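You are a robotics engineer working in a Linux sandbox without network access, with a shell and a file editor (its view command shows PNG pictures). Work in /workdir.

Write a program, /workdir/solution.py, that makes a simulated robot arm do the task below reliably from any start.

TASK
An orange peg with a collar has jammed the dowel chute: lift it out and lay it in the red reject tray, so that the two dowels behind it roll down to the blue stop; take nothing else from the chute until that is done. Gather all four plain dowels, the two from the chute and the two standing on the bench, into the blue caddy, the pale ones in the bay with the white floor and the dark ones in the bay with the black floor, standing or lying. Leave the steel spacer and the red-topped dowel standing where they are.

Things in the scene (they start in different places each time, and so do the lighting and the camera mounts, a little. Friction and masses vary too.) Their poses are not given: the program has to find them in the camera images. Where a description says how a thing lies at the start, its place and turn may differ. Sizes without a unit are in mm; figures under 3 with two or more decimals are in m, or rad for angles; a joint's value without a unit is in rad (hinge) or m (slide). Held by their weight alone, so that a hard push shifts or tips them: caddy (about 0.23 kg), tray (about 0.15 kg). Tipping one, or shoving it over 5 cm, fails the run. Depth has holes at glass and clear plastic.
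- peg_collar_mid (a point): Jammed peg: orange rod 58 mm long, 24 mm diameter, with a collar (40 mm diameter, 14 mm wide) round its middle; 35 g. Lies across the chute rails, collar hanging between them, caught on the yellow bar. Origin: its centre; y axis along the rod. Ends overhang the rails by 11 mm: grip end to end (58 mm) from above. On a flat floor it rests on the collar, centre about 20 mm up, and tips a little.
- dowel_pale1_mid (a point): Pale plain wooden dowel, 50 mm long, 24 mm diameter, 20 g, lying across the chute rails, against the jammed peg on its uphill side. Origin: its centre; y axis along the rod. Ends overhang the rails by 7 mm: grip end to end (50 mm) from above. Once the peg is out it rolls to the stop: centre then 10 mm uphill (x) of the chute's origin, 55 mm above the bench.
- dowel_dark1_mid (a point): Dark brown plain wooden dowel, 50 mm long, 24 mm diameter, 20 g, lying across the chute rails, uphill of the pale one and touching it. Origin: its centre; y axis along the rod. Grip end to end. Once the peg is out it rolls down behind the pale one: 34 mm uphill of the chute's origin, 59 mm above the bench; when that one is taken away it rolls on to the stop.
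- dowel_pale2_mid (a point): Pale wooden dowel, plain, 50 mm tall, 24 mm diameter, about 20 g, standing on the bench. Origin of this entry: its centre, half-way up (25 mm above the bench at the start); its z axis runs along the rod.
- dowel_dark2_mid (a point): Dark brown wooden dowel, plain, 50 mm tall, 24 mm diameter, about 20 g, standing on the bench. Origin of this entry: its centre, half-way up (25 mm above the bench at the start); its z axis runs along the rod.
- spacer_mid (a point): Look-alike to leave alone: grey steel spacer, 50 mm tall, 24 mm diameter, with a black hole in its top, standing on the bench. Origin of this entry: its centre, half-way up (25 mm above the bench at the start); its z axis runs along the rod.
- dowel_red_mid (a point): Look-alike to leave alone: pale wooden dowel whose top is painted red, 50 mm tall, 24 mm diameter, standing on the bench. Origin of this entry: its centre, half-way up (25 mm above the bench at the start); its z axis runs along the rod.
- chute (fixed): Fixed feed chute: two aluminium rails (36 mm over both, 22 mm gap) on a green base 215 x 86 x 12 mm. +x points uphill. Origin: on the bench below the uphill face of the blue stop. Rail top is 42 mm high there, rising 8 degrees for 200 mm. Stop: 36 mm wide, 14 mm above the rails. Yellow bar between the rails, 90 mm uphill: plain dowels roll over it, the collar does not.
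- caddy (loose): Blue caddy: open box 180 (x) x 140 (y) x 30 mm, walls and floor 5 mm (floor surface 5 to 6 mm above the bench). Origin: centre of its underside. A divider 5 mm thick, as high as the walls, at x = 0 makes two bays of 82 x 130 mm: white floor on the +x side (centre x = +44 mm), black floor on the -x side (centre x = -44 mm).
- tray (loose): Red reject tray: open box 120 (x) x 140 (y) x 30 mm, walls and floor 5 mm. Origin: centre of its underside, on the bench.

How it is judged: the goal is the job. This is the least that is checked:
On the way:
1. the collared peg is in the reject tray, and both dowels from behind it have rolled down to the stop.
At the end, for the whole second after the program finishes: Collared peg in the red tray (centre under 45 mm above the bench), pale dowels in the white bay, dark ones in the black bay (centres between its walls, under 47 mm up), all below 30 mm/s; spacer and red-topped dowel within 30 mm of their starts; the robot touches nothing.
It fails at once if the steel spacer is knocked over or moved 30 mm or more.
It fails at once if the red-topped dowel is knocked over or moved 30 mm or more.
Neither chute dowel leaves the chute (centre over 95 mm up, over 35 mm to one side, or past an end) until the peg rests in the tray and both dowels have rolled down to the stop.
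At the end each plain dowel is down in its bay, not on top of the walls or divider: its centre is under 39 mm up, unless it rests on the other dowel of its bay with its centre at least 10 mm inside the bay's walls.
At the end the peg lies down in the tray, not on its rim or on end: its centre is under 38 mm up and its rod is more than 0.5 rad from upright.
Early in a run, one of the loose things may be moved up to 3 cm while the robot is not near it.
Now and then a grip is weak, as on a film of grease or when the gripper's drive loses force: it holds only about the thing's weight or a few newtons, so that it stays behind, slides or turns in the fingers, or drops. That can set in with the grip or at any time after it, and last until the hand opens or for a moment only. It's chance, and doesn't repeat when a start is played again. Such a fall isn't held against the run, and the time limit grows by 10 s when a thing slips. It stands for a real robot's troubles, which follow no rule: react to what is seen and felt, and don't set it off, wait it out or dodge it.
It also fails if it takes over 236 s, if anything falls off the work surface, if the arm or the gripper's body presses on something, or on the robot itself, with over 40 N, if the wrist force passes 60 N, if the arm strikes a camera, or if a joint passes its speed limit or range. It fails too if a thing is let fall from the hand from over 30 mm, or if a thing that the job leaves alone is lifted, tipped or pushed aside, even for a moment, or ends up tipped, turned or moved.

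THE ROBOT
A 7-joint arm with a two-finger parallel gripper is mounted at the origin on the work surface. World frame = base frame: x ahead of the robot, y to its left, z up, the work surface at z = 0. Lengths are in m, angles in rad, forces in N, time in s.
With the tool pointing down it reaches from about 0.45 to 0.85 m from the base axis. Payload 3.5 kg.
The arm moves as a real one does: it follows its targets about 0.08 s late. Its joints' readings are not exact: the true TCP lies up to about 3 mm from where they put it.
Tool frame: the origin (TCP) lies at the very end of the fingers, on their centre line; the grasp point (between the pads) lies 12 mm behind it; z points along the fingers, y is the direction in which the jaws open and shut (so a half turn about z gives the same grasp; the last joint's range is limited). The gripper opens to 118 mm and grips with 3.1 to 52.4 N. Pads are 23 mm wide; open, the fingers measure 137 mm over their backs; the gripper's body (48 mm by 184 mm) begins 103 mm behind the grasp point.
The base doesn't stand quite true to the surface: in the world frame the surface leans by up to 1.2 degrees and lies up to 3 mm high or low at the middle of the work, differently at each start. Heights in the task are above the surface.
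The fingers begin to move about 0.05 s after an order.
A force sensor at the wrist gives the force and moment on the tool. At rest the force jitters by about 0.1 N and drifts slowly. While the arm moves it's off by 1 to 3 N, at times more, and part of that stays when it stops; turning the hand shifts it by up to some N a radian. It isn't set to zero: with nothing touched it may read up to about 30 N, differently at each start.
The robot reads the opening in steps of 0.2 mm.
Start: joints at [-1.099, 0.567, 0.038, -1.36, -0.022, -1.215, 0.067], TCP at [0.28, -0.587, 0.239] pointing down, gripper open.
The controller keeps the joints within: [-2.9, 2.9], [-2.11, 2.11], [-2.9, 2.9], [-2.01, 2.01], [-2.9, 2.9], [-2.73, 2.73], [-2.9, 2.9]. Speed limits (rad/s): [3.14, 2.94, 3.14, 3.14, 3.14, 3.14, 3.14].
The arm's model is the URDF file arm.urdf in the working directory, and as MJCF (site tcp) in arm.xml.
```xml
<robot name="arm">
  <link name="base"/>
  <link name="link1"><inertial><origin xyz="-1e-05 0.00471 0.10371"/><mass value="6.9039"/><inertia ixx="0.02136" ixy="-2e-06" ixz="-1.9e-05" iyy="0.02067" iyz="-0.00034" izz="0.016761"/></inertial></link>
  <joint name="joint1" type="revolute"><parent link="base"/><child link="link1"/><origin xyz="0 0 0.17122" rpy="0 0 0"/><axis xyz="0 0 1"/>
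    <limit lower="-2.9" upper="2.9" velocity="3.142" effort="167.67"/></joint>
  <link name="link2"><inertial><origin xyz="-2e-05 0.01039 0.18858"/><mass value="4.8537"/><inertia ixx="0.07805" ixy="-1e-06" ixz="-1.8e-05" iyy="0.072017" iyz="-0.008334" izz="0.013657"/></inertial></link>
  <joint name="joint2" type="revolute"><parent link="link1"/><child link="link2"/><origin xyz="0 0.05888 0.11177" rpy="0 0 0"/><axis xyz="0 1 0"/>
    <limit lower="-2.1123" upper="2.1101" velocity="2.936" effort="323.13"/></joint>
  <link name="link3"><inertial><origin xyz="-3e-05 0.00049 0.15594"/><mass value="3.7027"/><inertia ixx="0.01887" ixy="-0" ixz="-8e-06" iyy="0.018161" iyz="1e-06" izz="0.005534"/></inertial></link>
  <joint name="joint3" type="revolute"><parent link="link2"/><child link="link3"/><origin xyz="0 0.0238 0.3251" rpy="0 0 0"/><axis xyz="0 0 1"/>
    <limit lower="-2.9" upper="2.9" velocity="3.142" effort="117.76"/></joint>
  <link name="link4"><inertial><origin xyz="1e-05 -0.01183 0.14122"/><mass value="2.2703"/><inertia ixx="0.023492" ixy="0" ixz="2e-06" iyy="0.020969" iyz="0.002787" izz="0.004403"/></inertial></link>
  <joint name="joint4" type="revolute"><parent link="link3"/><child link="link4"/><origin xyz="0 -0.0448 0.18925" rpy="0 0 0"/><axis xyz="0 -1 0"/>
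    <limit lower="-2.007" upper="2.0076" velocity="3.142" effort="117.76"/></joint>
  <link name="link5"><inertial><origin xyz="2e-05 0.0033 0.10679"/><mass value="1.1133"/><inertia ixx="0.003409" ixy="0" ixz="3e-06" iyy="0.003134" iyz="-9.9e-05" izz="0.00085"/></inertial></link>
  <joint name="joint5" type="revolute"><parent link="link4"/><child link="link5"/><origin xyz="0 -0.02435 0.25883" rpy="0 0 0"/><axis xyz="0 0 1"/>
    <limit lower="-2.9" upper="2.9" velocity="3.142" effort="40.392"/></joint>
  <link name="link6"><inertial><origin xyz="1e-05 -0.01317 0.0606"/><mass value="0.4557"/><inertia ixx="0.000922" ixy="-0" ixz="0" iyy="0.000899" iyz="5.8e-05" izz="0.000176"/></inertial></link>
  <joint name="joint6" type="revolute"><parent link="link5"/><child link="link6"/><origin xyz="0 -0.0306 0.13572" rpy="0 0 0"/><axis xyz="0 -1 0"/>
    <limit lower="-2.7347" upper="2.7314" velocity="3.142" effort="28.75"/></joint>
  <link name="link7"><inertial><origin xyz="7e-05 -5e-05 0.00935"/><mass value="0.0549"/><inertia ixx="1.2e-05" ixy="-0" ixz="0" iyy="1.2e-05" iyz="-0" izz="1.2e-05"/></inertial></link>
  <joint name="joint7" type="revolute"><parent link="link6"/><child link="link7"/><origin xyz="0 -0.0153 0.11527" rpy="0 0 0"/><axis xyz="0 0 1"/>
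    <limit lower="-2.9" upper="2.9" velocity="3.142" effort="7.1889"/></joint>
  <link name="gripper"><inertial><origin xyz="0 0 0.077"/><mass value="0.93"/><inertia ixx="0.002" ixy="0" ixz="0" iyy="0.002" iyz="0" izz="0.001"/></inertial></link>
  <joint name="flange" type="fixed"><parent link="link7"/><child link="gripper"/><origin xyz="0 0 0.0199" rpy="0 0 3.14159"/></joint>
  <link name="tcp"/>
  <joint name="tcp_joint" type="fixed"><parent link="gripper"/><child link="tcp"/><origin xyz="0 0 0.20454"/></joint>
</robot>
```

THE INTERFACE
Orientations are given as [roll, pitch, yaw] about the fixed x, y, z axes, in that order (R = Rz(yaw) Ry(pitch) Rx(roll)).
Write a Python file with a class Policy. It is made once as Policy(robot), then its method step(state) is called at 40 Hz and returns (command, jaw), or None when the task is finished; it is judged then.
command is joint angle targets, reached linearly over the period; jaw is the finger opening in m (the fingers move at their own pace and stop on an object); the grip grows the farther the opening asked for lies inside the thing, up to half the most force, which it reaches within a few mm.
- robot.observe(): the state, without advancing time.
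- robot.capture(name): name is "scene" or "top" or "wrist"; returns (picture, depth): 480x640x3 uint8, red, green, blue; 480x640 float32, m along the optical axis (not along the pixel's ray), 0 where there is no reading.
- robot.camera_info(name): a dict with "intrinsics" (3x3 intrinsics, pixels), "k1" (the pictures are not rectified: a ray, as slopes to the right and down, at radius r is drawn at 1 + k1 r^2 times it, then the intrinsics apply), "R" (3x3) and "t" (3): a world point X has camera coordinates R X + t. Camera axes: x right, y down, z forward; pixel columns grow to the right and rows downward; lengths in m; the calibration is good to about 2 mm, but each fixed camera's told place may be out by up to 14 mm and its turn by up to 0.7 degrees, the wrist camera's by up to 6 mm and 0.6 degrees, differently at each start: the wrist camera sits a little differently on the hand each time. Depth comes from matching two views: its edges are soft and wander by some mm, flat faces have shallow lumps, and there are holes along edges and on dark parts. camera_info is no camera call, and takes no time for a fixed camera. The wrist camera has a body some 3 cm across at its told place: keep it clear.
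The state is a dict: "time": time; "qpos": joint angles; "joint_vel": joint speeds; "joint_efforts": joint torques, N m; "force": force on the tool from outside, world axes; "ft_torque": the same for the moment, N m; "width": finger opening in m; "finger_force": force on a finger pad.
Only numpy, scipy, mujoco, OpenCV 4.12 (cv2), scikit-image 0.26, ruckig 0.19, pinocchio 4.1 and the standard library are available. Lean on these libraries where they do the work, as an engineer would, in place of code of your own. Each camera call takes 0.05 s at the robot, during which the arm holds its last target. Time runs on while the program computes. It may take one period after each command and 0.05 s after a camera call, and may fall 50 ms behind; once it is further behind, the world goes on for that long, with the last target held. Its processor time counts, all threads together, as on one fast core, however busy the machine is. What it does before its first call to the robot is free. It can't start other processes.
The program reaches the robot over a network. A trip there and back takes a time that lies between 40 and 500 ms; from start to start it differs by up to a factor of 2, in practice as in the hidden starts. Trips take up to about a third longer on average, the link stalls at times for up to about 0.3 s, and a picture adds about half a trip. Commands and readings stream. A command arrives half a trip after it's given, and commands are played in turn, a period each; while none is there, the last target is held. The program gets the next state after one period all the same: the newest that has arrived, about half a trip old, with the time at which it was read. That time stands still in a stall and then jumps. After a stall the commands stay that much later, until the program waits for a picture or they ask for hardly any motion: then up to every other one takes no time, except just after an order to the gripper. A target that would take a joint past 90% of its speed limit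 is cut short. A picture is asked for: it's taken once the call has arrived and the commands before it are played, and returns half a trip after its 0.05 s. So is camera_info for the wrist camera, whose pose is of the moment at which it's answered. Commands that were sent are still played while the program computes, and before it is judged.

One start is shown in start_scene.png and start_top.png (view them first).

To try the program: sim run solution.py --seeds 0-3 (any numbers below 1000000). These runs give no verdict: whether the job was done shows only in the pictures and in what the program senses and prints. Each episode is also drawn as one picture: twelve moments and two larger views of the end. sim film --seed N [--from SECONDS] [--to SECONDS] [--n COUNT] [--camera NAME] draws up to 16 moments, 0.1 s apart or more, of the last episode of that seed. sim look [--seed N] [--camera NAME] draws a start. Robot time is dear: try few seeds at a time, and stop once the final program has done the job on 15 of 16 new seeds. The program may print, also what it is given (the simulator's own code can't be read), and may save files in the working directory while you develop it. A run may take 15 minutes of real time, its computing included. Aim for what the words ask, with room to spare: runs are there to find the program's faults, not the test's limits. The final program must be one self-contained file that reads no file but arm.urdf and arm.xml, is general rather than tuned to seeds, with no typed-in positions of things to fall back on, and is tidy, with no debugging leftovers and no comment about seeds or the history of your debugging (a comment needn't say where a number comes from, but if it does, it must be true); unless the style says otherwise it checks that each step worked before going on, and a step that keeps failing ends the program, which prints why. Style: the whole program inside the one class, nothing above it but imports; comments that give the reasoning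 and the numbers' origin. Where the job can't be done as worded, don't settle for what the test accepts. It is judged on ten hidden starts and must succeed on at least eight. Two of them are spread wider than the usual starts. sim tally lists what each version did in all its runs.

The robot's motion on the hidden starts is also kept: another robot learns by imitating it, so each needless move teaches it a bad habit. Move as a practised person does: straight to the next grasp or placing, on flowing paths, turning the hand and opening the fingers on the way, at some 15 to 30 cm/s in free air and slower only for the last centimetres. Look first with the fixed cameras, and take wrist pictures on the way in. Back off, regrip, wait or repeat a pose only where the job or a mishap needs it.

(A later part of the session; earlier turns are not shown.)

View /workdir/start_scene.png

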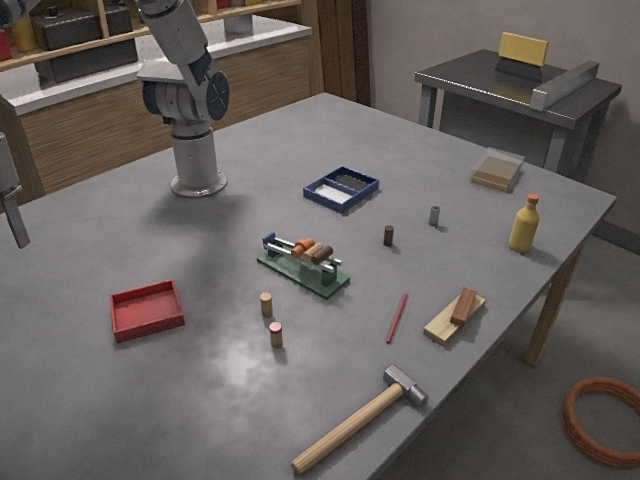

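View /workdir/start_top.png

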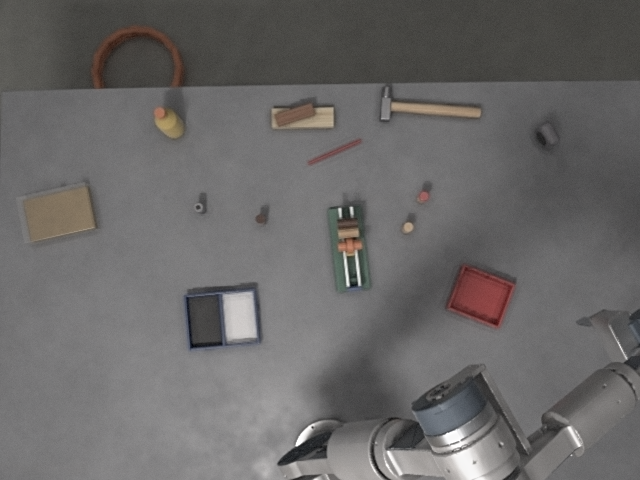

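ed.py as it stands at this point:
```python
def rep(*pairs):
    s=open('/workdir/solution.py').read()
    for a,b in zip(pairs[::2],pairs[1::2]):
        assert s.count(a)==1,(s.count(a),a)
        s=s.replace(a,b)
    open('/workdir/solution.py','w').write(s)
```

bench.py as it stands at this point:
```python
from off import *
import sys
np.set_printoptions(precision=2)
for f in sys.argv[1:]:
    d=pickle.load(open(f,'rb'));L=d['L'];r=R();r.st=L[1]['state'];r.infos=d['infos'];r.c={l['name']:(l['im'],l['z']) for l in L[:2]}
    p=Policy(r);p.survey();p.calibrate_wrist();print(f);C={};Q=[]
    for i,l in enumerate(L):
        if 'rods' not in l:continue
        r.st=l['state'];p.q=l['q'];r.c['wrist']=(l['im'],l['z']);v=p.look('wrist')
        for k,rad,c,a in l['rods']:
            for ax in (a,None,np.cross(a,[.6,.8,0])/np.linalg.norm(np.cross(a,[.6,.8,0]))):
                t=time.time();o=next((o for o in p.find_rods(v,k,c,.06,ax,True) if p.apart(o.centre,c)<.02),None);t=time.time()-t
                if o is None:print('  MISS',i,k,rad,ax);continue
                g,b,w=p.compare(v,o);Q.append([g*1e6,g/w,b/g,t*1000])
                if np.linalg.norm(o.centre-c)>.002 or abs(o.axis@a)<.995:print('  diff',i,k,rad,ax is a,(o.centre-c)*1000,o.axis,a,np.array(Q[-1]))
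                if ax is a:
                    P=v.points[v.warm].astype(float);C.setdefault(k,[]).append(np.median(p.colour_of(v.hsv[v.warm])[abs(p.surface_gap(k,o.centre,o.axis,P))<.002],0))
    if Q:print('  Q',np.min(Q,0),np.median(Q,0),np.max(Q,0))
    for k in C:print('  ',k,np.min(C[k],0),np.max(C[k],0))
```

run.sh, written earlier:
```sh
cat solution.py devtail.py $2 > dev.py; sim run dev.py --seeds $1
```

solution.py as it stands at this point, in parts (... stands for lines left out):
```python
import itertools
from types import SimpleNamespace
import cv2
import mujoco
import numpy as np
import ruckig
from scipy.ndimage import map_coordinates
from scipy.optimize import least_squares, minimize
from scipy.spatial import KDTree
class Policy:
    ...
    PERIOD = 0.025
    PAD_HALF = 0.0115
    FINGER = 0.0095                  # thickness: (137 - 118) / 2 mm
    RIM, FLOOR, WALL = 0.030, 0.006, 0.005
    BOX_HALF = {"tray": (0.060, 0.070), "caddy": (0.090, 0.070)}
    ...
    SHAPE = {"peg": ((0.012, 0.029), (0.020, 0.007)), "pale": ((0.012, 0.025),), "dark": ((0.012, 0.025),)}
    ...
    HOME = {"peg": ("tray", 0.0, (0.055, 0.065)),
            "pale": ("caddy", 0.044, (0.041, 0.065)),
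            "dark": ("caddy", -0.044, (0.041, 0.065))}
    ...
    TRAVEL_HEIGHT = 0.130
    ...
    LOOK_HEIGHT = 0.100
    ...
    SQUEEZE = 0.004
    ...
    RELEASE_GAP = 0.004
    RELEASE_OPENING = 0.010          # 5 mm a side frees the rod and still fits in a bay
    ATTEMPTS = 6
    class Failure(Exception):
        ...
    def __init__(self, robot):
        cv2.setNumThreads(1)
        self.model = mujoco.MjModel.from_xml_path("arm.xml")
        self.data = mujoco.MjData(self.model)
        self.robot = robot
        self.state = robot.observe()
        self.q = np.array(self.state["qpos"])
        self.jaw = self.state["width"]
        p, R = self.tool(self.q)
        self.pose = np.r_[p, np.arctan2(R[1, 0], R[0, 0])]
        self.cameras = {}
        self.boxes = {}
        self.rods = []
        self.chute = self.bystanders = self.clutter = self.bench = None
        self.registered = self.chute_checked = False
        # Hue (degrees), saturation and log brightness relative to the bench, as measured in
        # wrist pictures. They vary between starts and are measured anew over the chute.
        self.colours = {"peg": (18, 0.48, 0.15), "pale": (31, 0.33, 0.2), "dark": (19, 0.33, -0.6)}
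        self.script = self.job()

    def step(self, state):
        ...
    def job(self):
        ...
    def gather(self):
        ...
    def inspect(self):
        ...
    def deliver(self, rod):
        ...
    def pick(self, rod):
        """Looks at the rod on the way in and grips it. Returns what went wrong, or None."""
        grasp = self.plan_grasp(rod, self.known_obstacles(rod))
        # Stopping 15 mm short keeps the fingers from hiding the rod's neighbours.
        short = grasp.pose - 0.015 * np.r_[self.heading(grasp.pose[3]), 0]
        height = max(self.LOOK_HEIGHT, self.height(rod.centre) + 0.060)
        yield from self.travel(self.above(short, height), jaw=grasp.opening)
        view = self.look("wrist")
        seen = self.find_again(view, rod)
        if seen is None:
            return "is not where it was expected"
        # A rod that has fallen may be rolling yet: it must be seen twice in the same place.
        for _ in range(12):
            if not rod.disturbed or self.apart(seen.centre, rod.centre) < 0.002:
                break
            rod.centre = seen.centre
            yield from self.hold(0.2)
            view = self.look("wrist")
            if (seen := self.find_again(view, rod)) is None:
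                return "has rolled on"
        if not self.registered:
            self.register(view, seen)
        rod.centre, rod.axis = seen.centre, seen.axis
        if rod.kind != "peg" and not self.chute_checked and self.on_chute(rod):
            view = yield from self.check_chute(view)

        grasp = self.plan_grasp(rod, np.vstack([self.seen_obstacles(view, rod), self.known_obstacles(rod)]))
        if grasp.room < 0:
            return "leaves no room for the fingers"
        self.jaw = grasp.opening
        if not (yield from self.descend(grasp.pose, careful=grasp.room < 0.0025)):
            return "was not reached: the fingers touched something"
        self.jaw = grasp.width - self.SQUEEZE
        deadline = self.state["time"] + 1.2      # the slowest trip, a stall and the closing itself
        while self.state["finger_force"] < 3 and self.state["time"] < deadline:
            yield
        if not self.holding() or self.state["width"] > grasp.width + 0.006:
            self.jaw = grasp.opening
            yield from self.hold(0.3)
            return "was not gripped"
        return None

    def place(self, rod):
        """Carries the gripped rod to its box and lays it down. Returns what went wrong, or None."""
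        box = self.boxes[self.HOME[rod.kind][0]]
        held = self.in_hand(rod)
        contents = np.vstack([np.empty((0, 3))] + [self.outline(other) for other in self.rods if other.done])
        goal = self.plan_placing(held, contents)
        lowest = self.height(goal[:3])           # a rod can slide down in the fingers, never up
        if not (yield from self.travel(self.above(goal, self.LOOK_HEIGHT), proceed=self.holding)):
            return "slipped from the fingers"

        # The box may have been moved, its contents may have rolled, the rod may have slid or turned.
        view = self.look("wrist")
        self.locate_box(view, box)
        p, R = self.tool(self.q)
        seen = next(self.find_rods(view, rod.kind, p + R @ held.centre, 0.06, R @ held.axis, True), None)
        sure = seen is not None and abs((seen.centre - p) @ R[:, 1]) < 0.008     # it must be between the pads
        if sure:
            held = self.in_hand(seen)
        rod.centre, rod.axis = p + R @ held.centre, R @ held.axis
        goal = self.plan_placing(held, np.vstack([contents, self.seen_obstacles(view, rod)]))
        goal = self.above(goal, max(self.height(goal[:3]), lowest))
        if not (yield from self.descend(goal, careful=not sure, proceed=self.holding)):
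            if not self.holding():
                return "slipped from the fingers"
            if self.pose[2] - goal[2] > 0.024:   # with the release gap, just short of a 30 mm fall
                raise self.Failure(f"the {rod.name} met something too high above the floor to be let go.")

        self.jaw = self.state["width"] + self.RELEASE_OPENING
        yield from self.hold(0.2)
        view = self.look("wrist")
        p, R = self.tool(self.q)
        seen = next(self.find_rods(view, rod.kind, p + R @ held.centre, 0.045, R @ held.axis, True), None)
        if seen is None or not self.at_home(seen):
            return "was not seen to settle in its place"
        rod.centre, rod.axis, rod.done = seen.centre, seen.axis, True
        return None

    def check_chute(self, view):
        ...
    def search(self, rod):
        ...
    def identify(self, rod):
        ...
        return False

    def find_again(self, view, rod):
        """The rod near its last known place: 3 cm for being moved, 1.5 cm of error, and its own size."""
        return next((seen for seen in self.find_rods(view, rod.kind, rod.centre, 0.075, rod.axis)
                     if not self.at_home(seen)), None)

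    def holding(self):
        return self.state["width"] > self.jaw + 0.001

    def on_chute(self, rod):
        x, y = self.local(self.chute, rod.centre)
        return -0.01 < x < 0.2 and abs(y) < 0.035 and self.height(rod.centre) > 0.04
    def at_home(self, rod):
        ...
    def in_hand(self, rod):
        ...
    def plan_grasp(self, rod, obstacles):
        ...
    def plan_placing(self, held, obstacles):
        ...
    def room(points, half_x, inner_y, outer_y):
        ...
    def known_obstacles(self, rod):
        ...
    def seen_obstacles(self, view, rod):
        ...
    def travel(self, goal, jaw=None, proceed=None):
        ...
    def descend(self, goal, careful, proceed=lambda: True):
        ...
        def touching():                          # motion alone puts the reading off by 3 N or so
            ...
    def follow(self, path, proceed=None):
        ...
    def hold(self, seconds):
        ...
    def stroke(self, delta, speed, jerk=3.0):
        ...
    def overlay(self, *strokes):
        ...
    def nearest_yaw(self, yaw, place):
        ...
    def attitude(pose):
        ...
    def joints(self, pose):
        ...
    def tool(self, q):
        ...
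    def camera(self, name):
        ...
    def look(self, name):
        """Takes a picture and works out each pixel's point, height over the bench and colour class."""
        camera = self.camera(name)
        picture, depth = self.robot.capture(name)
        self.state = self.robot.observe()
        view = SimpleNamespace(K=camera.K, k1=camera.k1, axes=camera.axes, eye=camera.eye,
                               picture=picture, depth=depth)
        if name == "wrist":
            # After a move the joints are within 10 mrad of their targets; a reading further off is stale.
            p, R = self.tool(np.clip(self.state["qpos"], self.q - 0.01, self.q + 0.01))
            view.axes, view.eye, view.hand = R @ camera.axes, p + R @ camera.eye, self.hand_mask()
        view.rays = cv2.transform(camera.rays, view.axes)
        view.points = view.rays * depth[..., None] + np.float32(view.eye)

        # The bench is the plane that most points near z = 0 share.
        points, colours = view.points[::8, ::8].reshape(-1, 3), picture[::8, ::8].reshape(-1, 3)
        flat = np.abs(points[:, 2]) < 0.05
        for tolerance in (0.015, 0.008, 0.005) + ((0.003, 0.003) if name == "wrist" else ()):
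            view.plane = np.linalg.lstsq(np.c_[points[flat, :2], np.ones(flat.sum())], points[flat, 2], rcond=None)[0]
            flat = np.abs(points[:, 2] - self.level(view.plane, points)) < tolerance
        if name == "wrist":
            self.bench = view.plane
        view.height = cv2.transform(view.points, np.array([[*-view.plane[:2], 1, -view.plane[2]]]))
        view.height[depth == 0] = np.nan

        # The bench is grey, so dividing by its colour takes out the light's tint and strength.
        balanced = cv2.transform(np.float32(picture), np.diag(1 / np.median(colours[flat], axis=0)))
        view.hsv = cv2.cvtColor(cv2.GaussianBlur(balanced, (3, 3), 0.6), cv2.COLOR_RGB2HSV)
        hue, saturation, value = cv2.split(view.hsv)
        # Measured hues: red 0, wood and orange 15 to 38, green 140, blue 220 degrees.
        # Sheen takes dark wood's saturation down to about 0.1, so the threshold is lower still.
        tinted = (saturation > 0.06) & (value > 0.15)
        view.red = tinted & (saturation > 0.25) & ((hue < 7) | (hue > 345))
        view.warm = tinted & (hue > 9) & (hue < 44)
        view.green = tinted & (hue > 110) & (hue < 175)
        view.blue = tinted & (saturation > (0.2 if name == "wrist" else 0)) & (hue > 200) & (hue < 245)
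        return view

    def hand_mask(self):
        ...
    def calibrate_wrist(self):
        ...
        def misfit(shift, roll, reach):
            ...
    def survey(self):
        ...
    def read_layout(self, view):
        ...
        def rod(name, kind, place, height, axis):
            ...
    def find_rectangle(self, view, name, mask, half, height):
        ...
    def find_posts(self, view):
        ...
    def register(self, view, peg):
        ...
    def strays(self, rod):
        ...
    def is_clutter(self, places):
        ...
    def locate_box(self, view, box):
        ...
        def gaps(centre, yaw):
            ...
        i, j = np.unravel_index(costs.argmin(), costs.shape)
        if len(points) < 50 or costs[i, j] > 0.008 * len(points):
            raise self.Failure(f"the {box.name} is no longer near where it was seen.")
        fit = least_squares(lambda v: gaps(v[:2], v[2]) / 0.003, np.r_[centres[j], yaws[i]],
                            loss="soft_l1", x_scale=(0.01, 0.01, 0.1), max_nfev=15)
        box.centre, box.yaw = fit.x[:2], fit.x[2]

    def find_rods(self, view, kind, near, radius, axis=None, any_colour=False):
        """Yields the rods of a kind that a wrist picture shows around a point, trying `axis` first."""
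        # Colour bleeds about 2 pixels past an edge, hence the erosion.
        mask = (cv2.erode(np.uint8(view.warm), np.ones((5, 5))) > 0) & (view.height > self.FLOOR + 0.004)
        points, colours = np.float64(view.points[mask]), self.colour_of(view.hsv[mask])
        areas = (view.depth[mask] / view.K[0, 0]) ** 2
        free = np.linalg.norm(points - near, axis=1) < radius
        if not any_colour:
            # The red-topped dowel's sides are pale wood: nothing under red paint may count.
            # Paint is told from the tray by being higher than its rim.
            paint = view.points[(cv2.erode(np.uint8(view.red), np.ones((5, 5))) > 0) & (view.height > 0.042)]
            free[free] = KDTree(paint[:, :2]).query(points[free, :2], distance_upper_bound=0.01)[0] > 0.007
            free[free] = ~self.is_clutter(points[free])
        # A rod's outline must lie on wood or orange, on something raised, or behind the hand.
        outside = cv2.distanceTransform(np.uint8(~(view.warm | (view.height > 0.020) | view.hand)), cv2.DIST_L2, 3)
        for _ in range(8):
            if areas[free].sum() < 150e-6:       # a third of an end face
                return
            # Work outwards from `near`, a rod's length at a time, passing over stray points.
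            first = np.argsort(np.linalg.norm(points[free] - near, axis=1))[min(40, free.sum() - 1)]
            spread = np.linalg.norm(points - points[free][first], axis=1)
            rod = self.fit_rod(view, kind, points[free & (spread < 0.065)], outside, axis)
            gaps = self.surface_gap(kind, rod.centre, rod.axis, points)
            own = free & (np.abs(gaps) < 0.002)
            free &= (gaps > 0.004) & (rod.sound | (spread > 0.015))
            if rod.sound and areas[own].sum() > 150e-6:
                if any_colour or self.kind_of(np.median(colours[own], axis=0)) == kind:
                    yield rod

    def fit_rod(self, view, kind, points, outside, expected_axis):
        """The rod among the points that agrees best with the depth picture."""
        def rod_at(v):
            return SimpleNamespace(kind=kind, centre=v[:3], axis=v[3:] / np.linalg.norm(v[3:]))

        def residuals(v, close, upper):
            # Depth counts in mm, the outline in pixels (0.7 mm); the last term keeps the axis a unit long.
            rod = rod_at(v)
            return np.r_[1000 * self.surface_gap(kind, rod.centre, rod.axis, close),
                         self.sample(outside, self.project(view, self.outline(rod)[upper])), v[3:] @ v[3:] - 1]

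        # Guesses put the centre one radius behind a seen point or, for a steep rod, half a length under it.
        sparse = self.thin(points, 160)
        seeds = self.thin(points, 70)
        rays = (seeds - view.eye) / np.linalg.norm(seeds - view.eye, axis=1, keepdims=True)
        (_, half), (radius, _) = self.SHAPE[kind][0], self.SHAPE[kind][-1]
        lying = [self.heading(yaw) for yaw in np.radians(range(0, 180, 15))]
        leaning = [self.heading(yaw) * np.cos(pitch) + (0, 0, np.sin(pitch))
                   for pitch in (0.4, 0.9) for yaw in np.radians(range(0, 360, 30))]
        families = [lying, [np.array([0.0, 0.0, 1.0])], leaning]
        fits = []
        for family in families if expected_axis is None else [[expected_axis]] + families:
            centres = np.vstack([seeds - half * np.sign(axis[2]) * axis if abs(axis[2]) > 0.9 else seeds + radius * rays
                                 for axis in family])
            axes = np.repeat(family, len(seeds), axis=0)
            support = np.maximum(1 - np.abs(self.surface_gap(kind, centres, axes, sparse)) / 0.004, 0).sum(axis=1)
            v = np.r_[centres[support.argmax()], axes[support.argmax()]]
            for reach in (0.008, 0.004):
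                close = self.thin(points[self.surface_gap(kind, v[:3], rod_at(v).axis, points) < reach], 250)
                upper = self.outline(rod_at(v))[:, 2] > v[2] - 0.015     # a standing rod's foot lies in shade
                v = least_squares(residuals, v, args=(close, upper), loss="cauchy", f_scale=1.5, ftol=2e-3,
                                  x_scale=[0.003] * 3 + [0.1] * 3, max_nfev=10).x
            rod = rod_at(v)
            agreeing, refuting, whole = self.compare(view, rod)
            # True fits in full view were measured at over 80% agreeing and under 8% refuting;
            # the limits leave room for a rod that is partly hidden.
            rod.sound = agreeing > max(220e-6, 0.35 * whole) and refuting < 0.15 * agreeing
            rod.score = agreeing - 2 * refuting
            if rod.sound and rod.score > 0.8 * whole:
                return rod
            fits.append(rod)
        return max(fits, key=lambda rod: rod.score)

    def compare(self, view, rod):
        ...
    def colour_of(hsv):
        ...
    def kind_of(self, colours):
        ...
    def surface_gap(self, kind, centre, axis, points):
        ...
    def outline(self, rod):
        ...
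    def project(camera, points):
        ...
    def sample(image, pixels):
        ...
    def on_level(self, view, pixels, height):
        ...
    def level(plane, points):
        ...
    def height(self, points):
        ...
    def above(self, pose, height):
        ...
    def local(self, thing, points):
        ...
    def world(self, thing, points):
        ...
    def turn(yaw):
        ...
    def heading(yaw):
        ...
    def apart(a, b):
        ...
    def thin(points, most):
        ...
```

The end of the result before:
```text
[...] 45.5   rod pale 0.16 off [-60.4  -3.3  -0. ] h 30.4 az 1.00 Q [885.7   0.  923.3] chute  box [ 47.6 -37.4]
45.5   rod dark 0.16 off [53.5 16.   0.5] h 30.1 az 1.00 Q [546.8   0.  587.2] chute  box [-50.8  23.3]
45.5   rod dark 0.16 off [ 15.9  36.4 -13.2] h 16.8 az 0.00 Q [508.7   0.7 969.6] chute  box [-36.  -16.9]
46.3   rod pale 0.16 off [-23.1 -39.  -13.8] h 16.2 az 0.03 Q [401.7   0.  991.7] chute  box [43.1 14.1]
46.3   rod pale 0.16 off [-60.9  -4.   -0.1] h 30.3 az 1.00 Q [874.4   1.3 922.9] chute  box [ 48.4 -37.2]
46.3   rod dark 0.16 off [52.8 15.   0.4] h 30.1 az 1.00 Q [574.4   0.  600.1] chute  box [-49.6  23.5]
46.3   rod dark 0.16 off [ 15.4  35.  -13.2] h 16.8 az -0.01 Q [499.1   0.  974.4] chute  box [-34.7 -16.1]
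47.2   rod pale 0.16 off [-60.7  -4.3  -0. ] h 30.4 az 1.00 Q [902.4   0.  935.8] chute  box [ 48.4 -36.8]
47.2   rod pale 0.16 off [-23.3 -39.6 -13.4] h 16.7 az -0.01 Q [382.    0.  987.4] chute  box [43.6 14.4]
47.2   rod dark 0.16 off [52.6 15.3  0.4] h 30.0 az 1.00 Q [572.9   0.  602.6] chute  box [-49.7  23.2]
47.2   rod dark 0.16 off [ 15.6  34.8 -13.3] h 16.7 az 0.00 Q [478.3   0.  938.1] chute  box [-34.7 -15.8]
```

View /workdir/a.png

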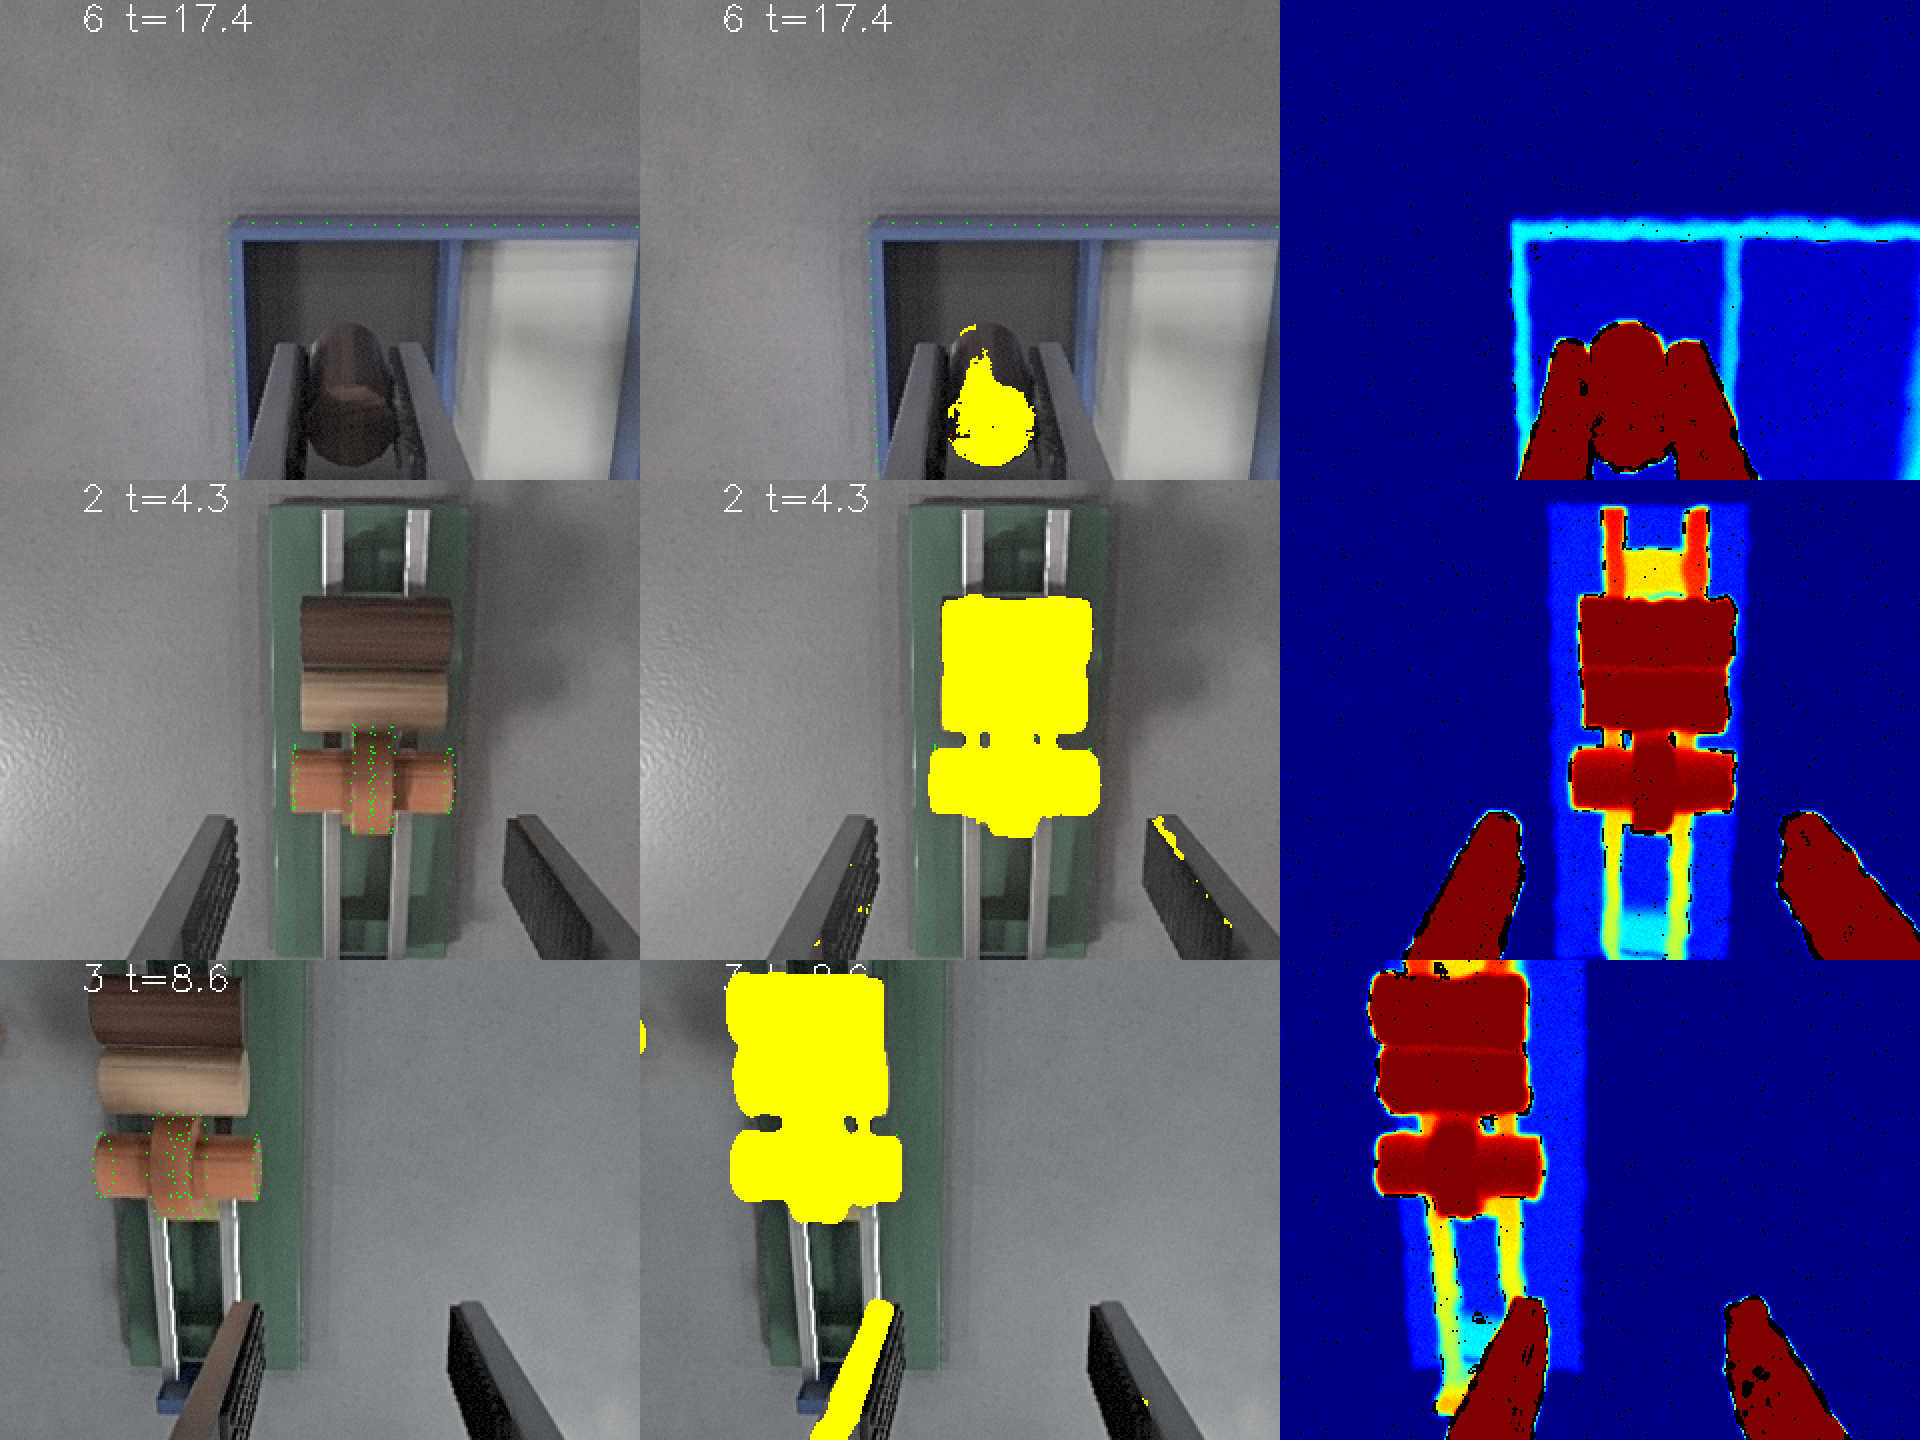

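```bash
cd /workdir; python3 - <<'E'
from ed import rep
rep('((hue < 7) | (hue > 345))','((hue < 6) | (hue > 345))','(hue > 9) & (hue < 44)','(hue > 6) & (hue < 44)','wood and orange 15 to 38','wood and orange 13 to 38',
'''        # Colour bleeds about 2 pixels past an edge, hence the erosion.
        mask = (cv2.erode(np.uint8(view.warm), np.ones((5, 5))) > 0)''','''        # Between the fingers the shade can take a rod's colour away, but there nothing else can be meant.
        mask = view.warm | ~(view.hand | view.red | view.blue) if at_fingers else view.warm
        # Colour bleeds about 2 pixels past an edge, hence the erosion.
        mask = (cv2.erode(np.uint8(mask), np.ones((5, 5))) > 0)''',
'axis=None, any_colour=False','axis=None, at_fingers=False','if not any_colour','if not at_fingers','if any_colour or','if at_fingers or',
'''        p, R = self.tool(self.q)
        seen = next(self.find_rods(view, rod.kind, p + R @ held.centre, 0.06, R @ held.axis, True), None)
''','''        p, R = self.tool(self.q)
        seen = self.find_at_fingers(view, held, 0.060)
''','''        view = self.look("wrist")
        p, R = self.tool(self.q)
        seen = next(self.find_rods(view, rod.kind, p + R @ held.centre, 0.045, R @ held.axis, True), None)
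''','''        seen = self.find_at_fingers(self.look("wrist"), held, 0.045)
''','''    def holding(self):''','''    def find_at_fingers(self, view, held, radius):
        """The rod that is, or just was, in the hand; it is within its own half length of where it was held."""
        p, R = self.tool(self.q)
        centre = p + R @ held.centre
        return next((seen for seen in self.find_rods(view, held.kind, centre, radius, R @ held.axis, at_fingers=True)
                     if np.linalg.norm(seen.centre - centre) < 0.03), None)

    def holding(self):''',
'points[free & (spread < 0.065)], outside, axis)','points[free & (spread < 0.065)], points[free & (spread < 0.03)],\n                               outside, axis)',
'def fit_rod(self, view, kind, points, outside','def fit_rod(self, view, kind, points, seeds, outside',
'"""The rod among the points that agrees best with the depth picture."""','"""The rod among the points, with its middle near one of the seeds, that agrees best with the depth."""',
'''        sparse = self.thin(points, 160)
        seeds = self.thin(points, 70)
''','''        sparse, seeds = self.thin(points, 160), self.thin(seeds, 90)
''','''        (_, half), (radius, _) = self.SHAPE[kind][0], self.SHAPE[kind][-1]
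''','''        radius = np.resize([radius for radius, _ in self.SHAPE[kind]], (len(seeds), 1))
        half = self.SHAPE[kind][0][1]
''','one radius behind a seen point','one radius behind a seed',
'''            rod.sound = agreeing > max(220e-6, 0.35 * whole) and refuting < 0.15 * agreeing
''','''            rod.sound = (agreeing > max(220e-6, 0.35 * whole) and refuting < 0.15 * agreeing
                         and self.height(self.outline(rod)).min() > -0.004)
''','return max(fits, key=lambda rod: rod.score)','return max(fits, key=lambda rod: (rod.sound, rod.score))',
'''        # A rod that has fallen may be rolling yet: it must be seen twice in the same place.
        for _ in range(12):
            if not rod.disturbed or self.apart(seen.centre, rod.centre) < 0.002:
''','''        # A rod that has fallen may be rolling yet: it must be seen twice in the same place.
        # The first two pictures are from different poses, and those differ by up to 3 mm anyway.
        for tolerance in [0.0035] + 15 * [0.0015]:
            if not rod.disturbed or self.apart(seen.centre, rod.centre) < tolerance:
''')
rep("it is within its own half length of where it was held","it can't be over 3 cm from where it was held")
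E
export OPENBLAS_NUM_THREADS=1; python3 bench.py d/r60*.pkl | cut -c1-170
cat > drop.py <<'E'

Dev=Policy
class Policy(Dev):
    n=0;cd=None
    def place(s,rod):
        if s.n==0:
            s.rng=np.random.default_rng(int(abs(s.chute.centre[0])*1e6));s.which=set(s.rng.choice(5,2,replace=False))
        if s.n in s.which:
            s.cd=int(25+s.rng.random()*40*(.3+s.apart(s.pose,s.boxes[s.HOME[rod.kind][0]].centre)/.28));print('inject',rod.name,round(s.state['time']+s.cd/40,1))
        s.n+=1
        return (yield from super().place(rod))
    def step(s,st):
        o=super().step(st)
        if o and s.cd is not None:
            s.cd-=1
            if -7<s.cd<=0:return o[0],o[1]+.012
        return o
E
mv d/r*.txt old; sh run.sh 14-17 drop.py | grep -v drawn
```

```text
d/r6043169692.pkl
  MISS 2 peg 0.075 None
  MISS 2 peg 0.075 [-0.01  0.01 -1.  ]
  Q [496.23   0.88   0.    11.08] [962.92   0.97   0.    21.68] [1325.99    0.99    0.01   53.89]
   peg [21.37  0.51  0.28] [21.94  0.52  0.32]
   pale [31.56  0.33  0.19] [33.65  0.33  0.33]
   dark [19.97  0.33 -0.66] [21.28  0.39 -0.32]
d/r6045014745.pkl
  Q [528.78   0.86   0.    11.67] [978.82   0.97   0.    24.06] [1324.31    0.99    0.     88.98]
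   peg [18.34  0.47  0.07] [19.93  0.5   0.34]
   dark [16.62  0.33 -0.86] [24.7   0.33 -0.31]
   pale [33.8   0.33 -0.16] [36.37  0.33  0.38]
d/r6046814630.pkl
  MISS 2 peg 0.075 [-0.07  1.   -0.01]
  MISS 2 peg 0.075 None
  MISS 2 peg 0.075 [ 0.01 -0.01 -1.  ]
  Q [412.99   0.86   0.    10.55] [955.12   0.96   0.    23.41] [1326.69    0.99    0.01   55.99]
   peg [16.36  0.5  -0.16] [16.46  0.53 -0.13]
   pale [25.34  0.33 -0.35] [27.4   0.33  0.26]
   dark [12.34  0.33 -0.91] [18.65  0.33 -0.41]
d/r6055867696.pkl
  MISS 5 peg 0.075 [ 0.07 -1.    0.01]
  MISS 5 peg 0.075 None
  MISS 5 peg 0.075 [-0.02  0.01  1.  ]
  diff 15 dark 0.06 True [-0.16 -2.98  0.19] [ 0.03  1.   -0.04] [ 0.04  1.   -0.04] [945.2    0.97   0.    12.61]
  diff 15 dark 0.06 False [-0.14 -2.92  0.18] [ 0.03  1.   -0.03] [ 0.04  1.   -0.04] [945.25   0.97   0.    17.48]
  diff 15 dark 0.06 False [-0.14 -2.92  0.18] [ 0.03  1.   -0.03] [ 0.04  1.   -0.04] [945.25   0.97   0.    32.35]
  diff 20 pale 0.16 True [ 4.47 -5.33 -1.71] [-0.02  0.01 -1.  ] [-0.35  0.33 -0.88] [515.48   0.96   0.    17.56]
  diff 20 pale 0.16 False [ 4.72 -5.2  -1.64] [ 0.01 -0.01  1.  ] [-0.35  0.33 -0.88] [509.42   0.96   0.    25.46]
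  diff 20 pale 0.16 False [ 4.72 -5.2  -1.64] [ 0.01 -0.01  1.  ] [-0.35  0.33 -0.88] [509.42   0.96   0.    36.56]
  diff 21 dark 0.16 True [-0.59  0.01  4.83] [-0.01  0.01  1.  ] [ 0.01 -0.01  1.  ] [804.26   0.97   0.    12.44]
  diff 21 dark 0.16 False [-0.75  0.01  4.85] [0.   0.01 1.  ] [ 0.01 -0.01  1.  ] [800.58   0.97   0.    28.7 ]
  diff 21 dark 0.16 False [-0.75  0.01  4.85] [0.   0.01 1.  ] [ 0.01 -0.01  1.  ] [800.58   0.97   0.    42.32]
  Q [508.1    0.62   0.    11.49] [906.49   0.95   0.    25.46] [1378.5     0.99    0.01  101.2 ]
   peg [19.18  0.51  0.15] [19.88  0.54  0.27]
   dark [15.95  0.33 -0.85] [17.34  0.4  -0.41]
   pale [26.67  0.33 -0.16] [28.28  0.35  0.31]
d/r6082010113.pkl
  diff 9 dark 0.06 True [-0.72  3.36  0.03] [ 0.19 -0.98  0.  ] [ 0.19 -0.98 -0.  ] [929.11   0.98   0.    14.54]
  diff 9 dark 0.06 False [-0.72  3.35  0.03] [-0.19  0.98 -0.  ] [ 0.19 -0.98 -0.  ] [929.11   0.98   0.    18.04]
  diff 9 dark 0.06 False [-0.72  3.35  0.03] [-0.19  0.98 -0.  ] [ 0.19 -0.98 -0.  ] [929.11   0.98   0.    30.99]
  MISS 17 pale 0.16 [0.18 0.15 0.97]
  MISS 17 pale 0.16 None
  MISS 17 pale 0.16 [-0.8   0.6   0.06]
  MISS 18 pale 0.16 [-0.24  0.97  0.03]
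  MISS 18 pale 0.16 None
  MISS 18 pale 0.16 [-0.03  0.02 -1.  ]
  MISS 19 pale 0.16 [ 0.22 -0.98 -0.01]
  MISS 19 pale 0.16 None
  MISS 19 pale 0.16 [ 0.01 -0.01  1.  ]
  Q [483.2    0.5    0.    12.03] [870.88   0.96   0.    28.51] [1323.09    0.99    0.01   91.61]
   peg [18.86  0.53 -0.06] [19.5   0.55  0.24]
   pale [26.44  0.33 -0.41] [27.79  0.35  0.17]
   dark [15.91  0.33 -1.3 ] [18.74  0.33 -0.45]
d/r6084456869.pkl
  diff 9 dark 0.06 True [-0.9   2.58  0.05] [ 0.29 -0.96  0.01] [ 0.3  -0.95  0.  ] [940.21   0.92   0.    14.55]
  diff 9 dark 0.06 False [-0.94  2.57  0.07] [-0.29  0.96 -0.01] [ 0.3  -0.95  0.  ] [938.05   0.92   0.    17.67]
  diff 9 dark 0.06 False [-0.94  2.57  0.07] [-0.29  0.96 -0.01] [ 0.3  -0.95  0.  ] [938.05   0.92   0.    31.59]
  diff 10 dark 0.045 True [ 1.47 -4.39 -0.09] [ 0.31 -0.95  0.01] [ 0.29 -0.96  0.02] [983.31   0.98   0.    17.24]
  diff 10 dark 0.045 False [ 1.47 -4.38 -0.09] [-0.31  0.95 -0.01] [ 0.29 -0.96  0.02] [983.63   0.98   0.    22.76]
  diff 10 dark 0.045 False [ 1.47 -4.38 -0.09] [-0.31  0.95 -0.01] [ 0.29 -0.96  0.02] [983.63   0.98   0.    35.26]
  diff 15 pale 0.06 False [ 2.44 -0.54 -0.13] [-0.98  0.22 -0.  ] [-0.97  0.23 -0.01] [993.09   0.98   0.    15.15]
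  diff 15 pale 0.06 False [ 2.44 -0.54 -0.13] [-0.98  0.22 -0.  ] [-0.97  0.23 -0.01] [993.09   0.98   0.    28.38]
  MISS 17 pale 0.16 [0.02 0.   1.  ]
  MISS 17 pale 0.16 None
  MISS 17 pale 0.16 [-0.8   0.6   0.02]
  Q [382.09   0.86   0.    12.47] [974.     0.97   0.    23.77] [1325.19    0.99    0.01   50.11]
   peg [14.79  0.5   0.1 ] [15.59  0.51  0.21]
   pale [25.29  0.33 -0.21] [26.9   0.33  0.34]
   dark [13.28  0.33 -0.92] [16.4   0.33 -0.31]
d/r6086136276.pkl
  diff 12 dark 0.06 True [1.43 2.97 0.05] [0.47 0.88 0.02] [0.47 0.88 0.01] [967.62   0.96   0.    13.18]
  diff 12 dark 0.06 False [1.47 3.06 0.05] [0.47 0.88 0.02] [0.47 0.88 0.01] [961.85   0.96   0.    13.19]
  diff 12 dark 0.06 False [1.47 3.06 0.05] [0.47 0.88 0.02] [0.47 0.88 0.01] [961.85   0.96   0.    25.66]
  diff 19 pale 0.045 True [-1.34 -2.41 -0.08] [0.47 0.88 0.01] [0.47 0.88 0.01] [1001.01    0.98    0.     15.33]
  diff 19 pale 0.045 False [-1.5  -2.91 -0.07] [0.48 0.88 0.01] [0.47 0.88 0.01] [995.32   0.98   0.    15.38]
  diff 19 pale 0.045 False [-1.5  -2.91 -0.07] [0.48 0.88 0.01] [0.47 0.88 0.01] [995.32   0.98   0.    27.92]
  Q [542.36   0.87   0.    12.14] [964.79   0.96   0.    22.97] [1451.98    0.99    0.01   52.06]
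   peg [16.86  0.5  -0.01] [18.03  0.53  0.24]
   pale [29.18  0.33 -0.35] [30.93  0.36  0.22]
   dark [16.36  0.33 -1.06] [17.66  0.33 -0.37]
d/r6098155010.pkl
  diff 9 dark 0.06 True [0.27 2.21 0.05] [ 0.07  1.   -0.02] [ 0.07  1.   -0.01] [951.25   0.94   0.    13.35]
  diff 9 dark 0.06 False [0.21 2.97 0.09] [ 0.07  1.   -0.01] [ 0.07  1.   -0.01] [941.54   0.93   0.    14.74]
  diff 9 dark 0.06 False [0.21 2.97 0.09] [ 0.07  1.   -0.01] [ 0.07  1.   -0.01] [941.54   0.93   0.    28.88]
  diff 10 dark 0.045 True [0.34 8.78 0.13] [-0.06 -1.   -0.01] [-0.05 -1.   -0.01] [922.     0.92   0.05  18.83]
  diff 10 dark 0.045 False [0.35 8.76 0.13] [0.06 1.   0.01] [-0.05 -1.   -0.01] [922.28   0.92   0.05  19.6 ]
  diff 10 dark 0.045 False [0.35 8.76 0.13] [0.06 1.   0.01] [-0.05 -1.   -0.01] [922.28   0.92   0.05  30.58]
  diff 17 pale 0.06 False [-0.06 -3.6  -0.1 ] [-0.01  1.   -0.  ] [-0.01  1.    0.01] [973.04   0.96   0.    14.11]
  diff 17 pale 0.06 False [-0.06 -3.6  -0.1 ] [-0.01  1.   -0.  ] [-0.01  1.    0.01] [973.04   0.96   0.    25.46]
  Q [501.48   0.84   0.    12.31] [942.65   0.95   0.    23.68] [1325.25    0.99    0.05   50.79]
   peg [16.17  0.51 -0.42] [18.99  0.57 -0.12]
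   pale [27.41  0.33 -0.2 ] [29.27  0.33  0.23]
   dark [13.87  0.33 -0.73] [18.8   0.33 -0.29]
seed 14: stopped at 9.93 s: the program stopped with an error, or used up its computing time (9.93 s, 0.06 s of it while the program computed)
  peaks (forces smoothed over 0.04 s; joint_speed as a share of its limit): {'wrist_N': 1.71, 'joint_speed': 0.29}
  printed:
    Traceback (most recent call last):
      File "/workdir/dev.py", line 1019, in step
        o=super().step(st)
      File "/workdir/dev.py", line 979, in step
        try: o=super().step(st)
               ~~~~~~~~~~~~^^^^
      File "/workdir/dev.py", line 76, in step
        next(self.script)
        ~~~~^^^^^^^^^^^^^
      File "/workdir/dev.py", line 89, in job
        yield from self.deliver(self.rods[0])
      File "/workdir/dev.py", line 128, in deliver
        trouble = (yield from self.pick(rod)) or (yield from self.place(rod))
                                                  ^^^^^^^^^^^^^^^^^^^^^^^^^^
      File "/workdir/dev.py", line 1017, in place
        return (yield from super().place(rod))
                ^^^^^^^^^^^^^^^^^^^^^^^^^^^^^
      File "/workdir/dev.py", line 193, in place
        seen = self.find_at_fingers(view, held, 0.060)
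      File "/workdir/dev.py", line 281, in find_at_fingers
        return next((seen for seen in self.find_rods(view, held.kind, centre, radius, R @ held.axis, at_fingers=True)
                                      ~~~~~~~~~~~~~~^^^^^^^^^^^^^^^^^^^^^^^^^^^^^^^^^^^^^^^^^^^^^^^^^^^^^^^^^^^^^^^^^
    TypeError: Policy.find_rods() got an unexpected keyword argument 'at_fingers'
    d/r6486085343 pics 4 cpu max 0.15
seed 15: stopped at 19.20 s: the program stopped with an error, or used up its computing time (19.2 s, 0.07 s of it while the program computed)
  peaks (forces smoothed over 0.04 s; joint_speed as a share of its limit): {'wrist_N': 3.23, 'joint_speed': 0.29}
  printed:
    Traceback (most recent call last):
      File "/workdir/dev.py", line 1019, in step
        o=super().step(st)
      File "/workdir/dev.py", line 979, in step
        try: o=super().step(st)
               ~~~~~~~~~~~~^^^^
      File "/workdir/dev.py", line 76, in step
        next(self.script)
        ~~~~^^^^^^^^^^^^^
      File "/workdir/dev.py", line 89, in job
        yield from self.deliver(self.rods[0])
      File "/workdir/dev.py", line 128, in deliver
        trouble = (yield from self.pick(rod)) or (yield from self.place(rod))
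                                                  ^^^^^^^^^^^^^^^^^^^^^^^^^^
      File "/workdir/dev.py", line 1017, in place
        return (yield from super().place(rod))
                ^^^^^^^^^^^^^^^^^^^^^^^^^^^^^
      File "/workdir/dev.py", line 193, in place
        seen = self.find_at_fingers(view, held, 0.060)
      File "/workdir/dev.py", line 281, in find_at_fingers
        return next((seen for seen in self.find_rods(view, held.kind, centre, radius, R @ held.axis, at_fingers=True)
                                      ~~~~~~~~~~~~~~^^^^^^^^^^^^^^^^^^^^^^^^^^^^^^^^^^^^^^^^^^^^^^^^^^^^^^^^^^^^^^^^^
    TypeError: Policy.find_rods() got an unexpected keyword argument 'at_fingers'
    The peg slipped from the fingers.
    inject peg 12.2
    The peg slipped from the fingers.
    d/r6501528384 pics 9 cpu max 0.16
seed 16: stopped at 8.37 s: the program stopped with an error, or used up its computing time (8.37 s, 0.07 s of it while the program computed)
  peaks (forces smoothed over 0.04 s; joint_speed as a share of its limit): {'wrist_N': 1.86, 'joint_speed': 0.31}
  printed:
    Traceback (most recent call last):
      File "/workdir/dev.py", line 1019, in step
        o=super().step(st)
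      File "/workdir/dev.py", line 979, in step
        try: o=super().step(st)
               ~~~~~~~~~~~~^^^^
      File "/workdir/dev.py", line 76, in step
        next(self.script)
        ~~~~^^^^^^^^^^^^^
      File "/workdir/dev.py", line 89, in job
        yield from self.deliver(self.rods[0])
      File "/workdir/dev.py", line 128, in deliver
        trouble = (yield from self.pick(rod)) or (yield from self.place(rod))
                                                  ^^^^^^^^^^^^^^^^^^^^^^^^^^
      File "/workdir/dev.py", line 1017, in place
        return (yield from super().place(rod))
                ^^^^^^^^^^^^^^^^^^^^^^^^^^^^^
      File "/workdir/dev.py", line 193, in place
        seen = self.find_at_fingers(view, held, 0.060)
      File "/workdir/dev.py", line 281, in find_at_fingers
        return next((seen for seen in self.find_rods(view, held.kind, centre, radius, R @ held.axis, at_fingers=True)
                                      ~~~~~~~~~~~~~~^^^^^^^^^^^^^^^^^^^^^^^^^^^^^^^^^^^^^^^^^^^^^^^^^^^^^^^^^^^^^^^^^
    TypeError: Policy.find_rods() got an unexpected keyword argument 'at_fingers'
    d/r6484690701 pics 4 cpu max 0.16
seed 17: stopped at 15.36 s: the program stopped with an error, or used up its computing time (15.36 s, 0.1 s of it while the program computed)
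  peaks (forces smoothed over 0.04 s; joint_speed as a share of its limit): {'wrist_N': 3.45, 'joint_speed': 0.28}
  printed:
    Traceback (most recent call last):
      File "/workdir/dev.py", line 1019, in step
        o=super().step(st)
      File "/workdir/dev.py", line 979, in step
        try: o=super().step(st)
               ~~~~~~~~~~~~^^^^
      File "/workdir/dev.py", line 76, in step
        next(self.script)
        ~~~~^^^^^^^^^^^^^
      File "/workdir/dev.py", line 89, in job
        yield from self.deliver(self.rods[0])
      File "/workdir/dev.py", line 128, in deliver
        trouble = (yield from self.pick(rod)) or (yield from self.place(rod))
                                                  ^^^^^^^^^^^^^^^^^^^^^^^^^^
      File "/workdir/dev.py", line 1017, in place
        return (yield from super().place(rod))
                ^^^^^^^^^^^^^^^^^^^^^^^^^^^^^
      File "/workdir/dev.py", line 193, in place
        seen = self.find_at_fingers(view, held, 0.060)
      File "/workdir/dev.py", line 281, in find_at_fingers
        return next((seen for seen in self.find_rods(view, held.kind, centre, radius, R @ held.axis, at_fingers=True)
                                      ~~~~~~~~~~~~~~^^^^^^^^^^^^^^^^^^^^^^^^^^^^^^^^^^^^^^^^^^^^^^^^^^^^^^^^^^^^^^^^^
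    TypeError: Policy.find_rods() got an unexpected keyword argument 'at_fingers'
    inject peg 7.5
    The peg slipped from the fingers.
    d/r6491005803 pics 7 cpu max 0.17
4 run
```

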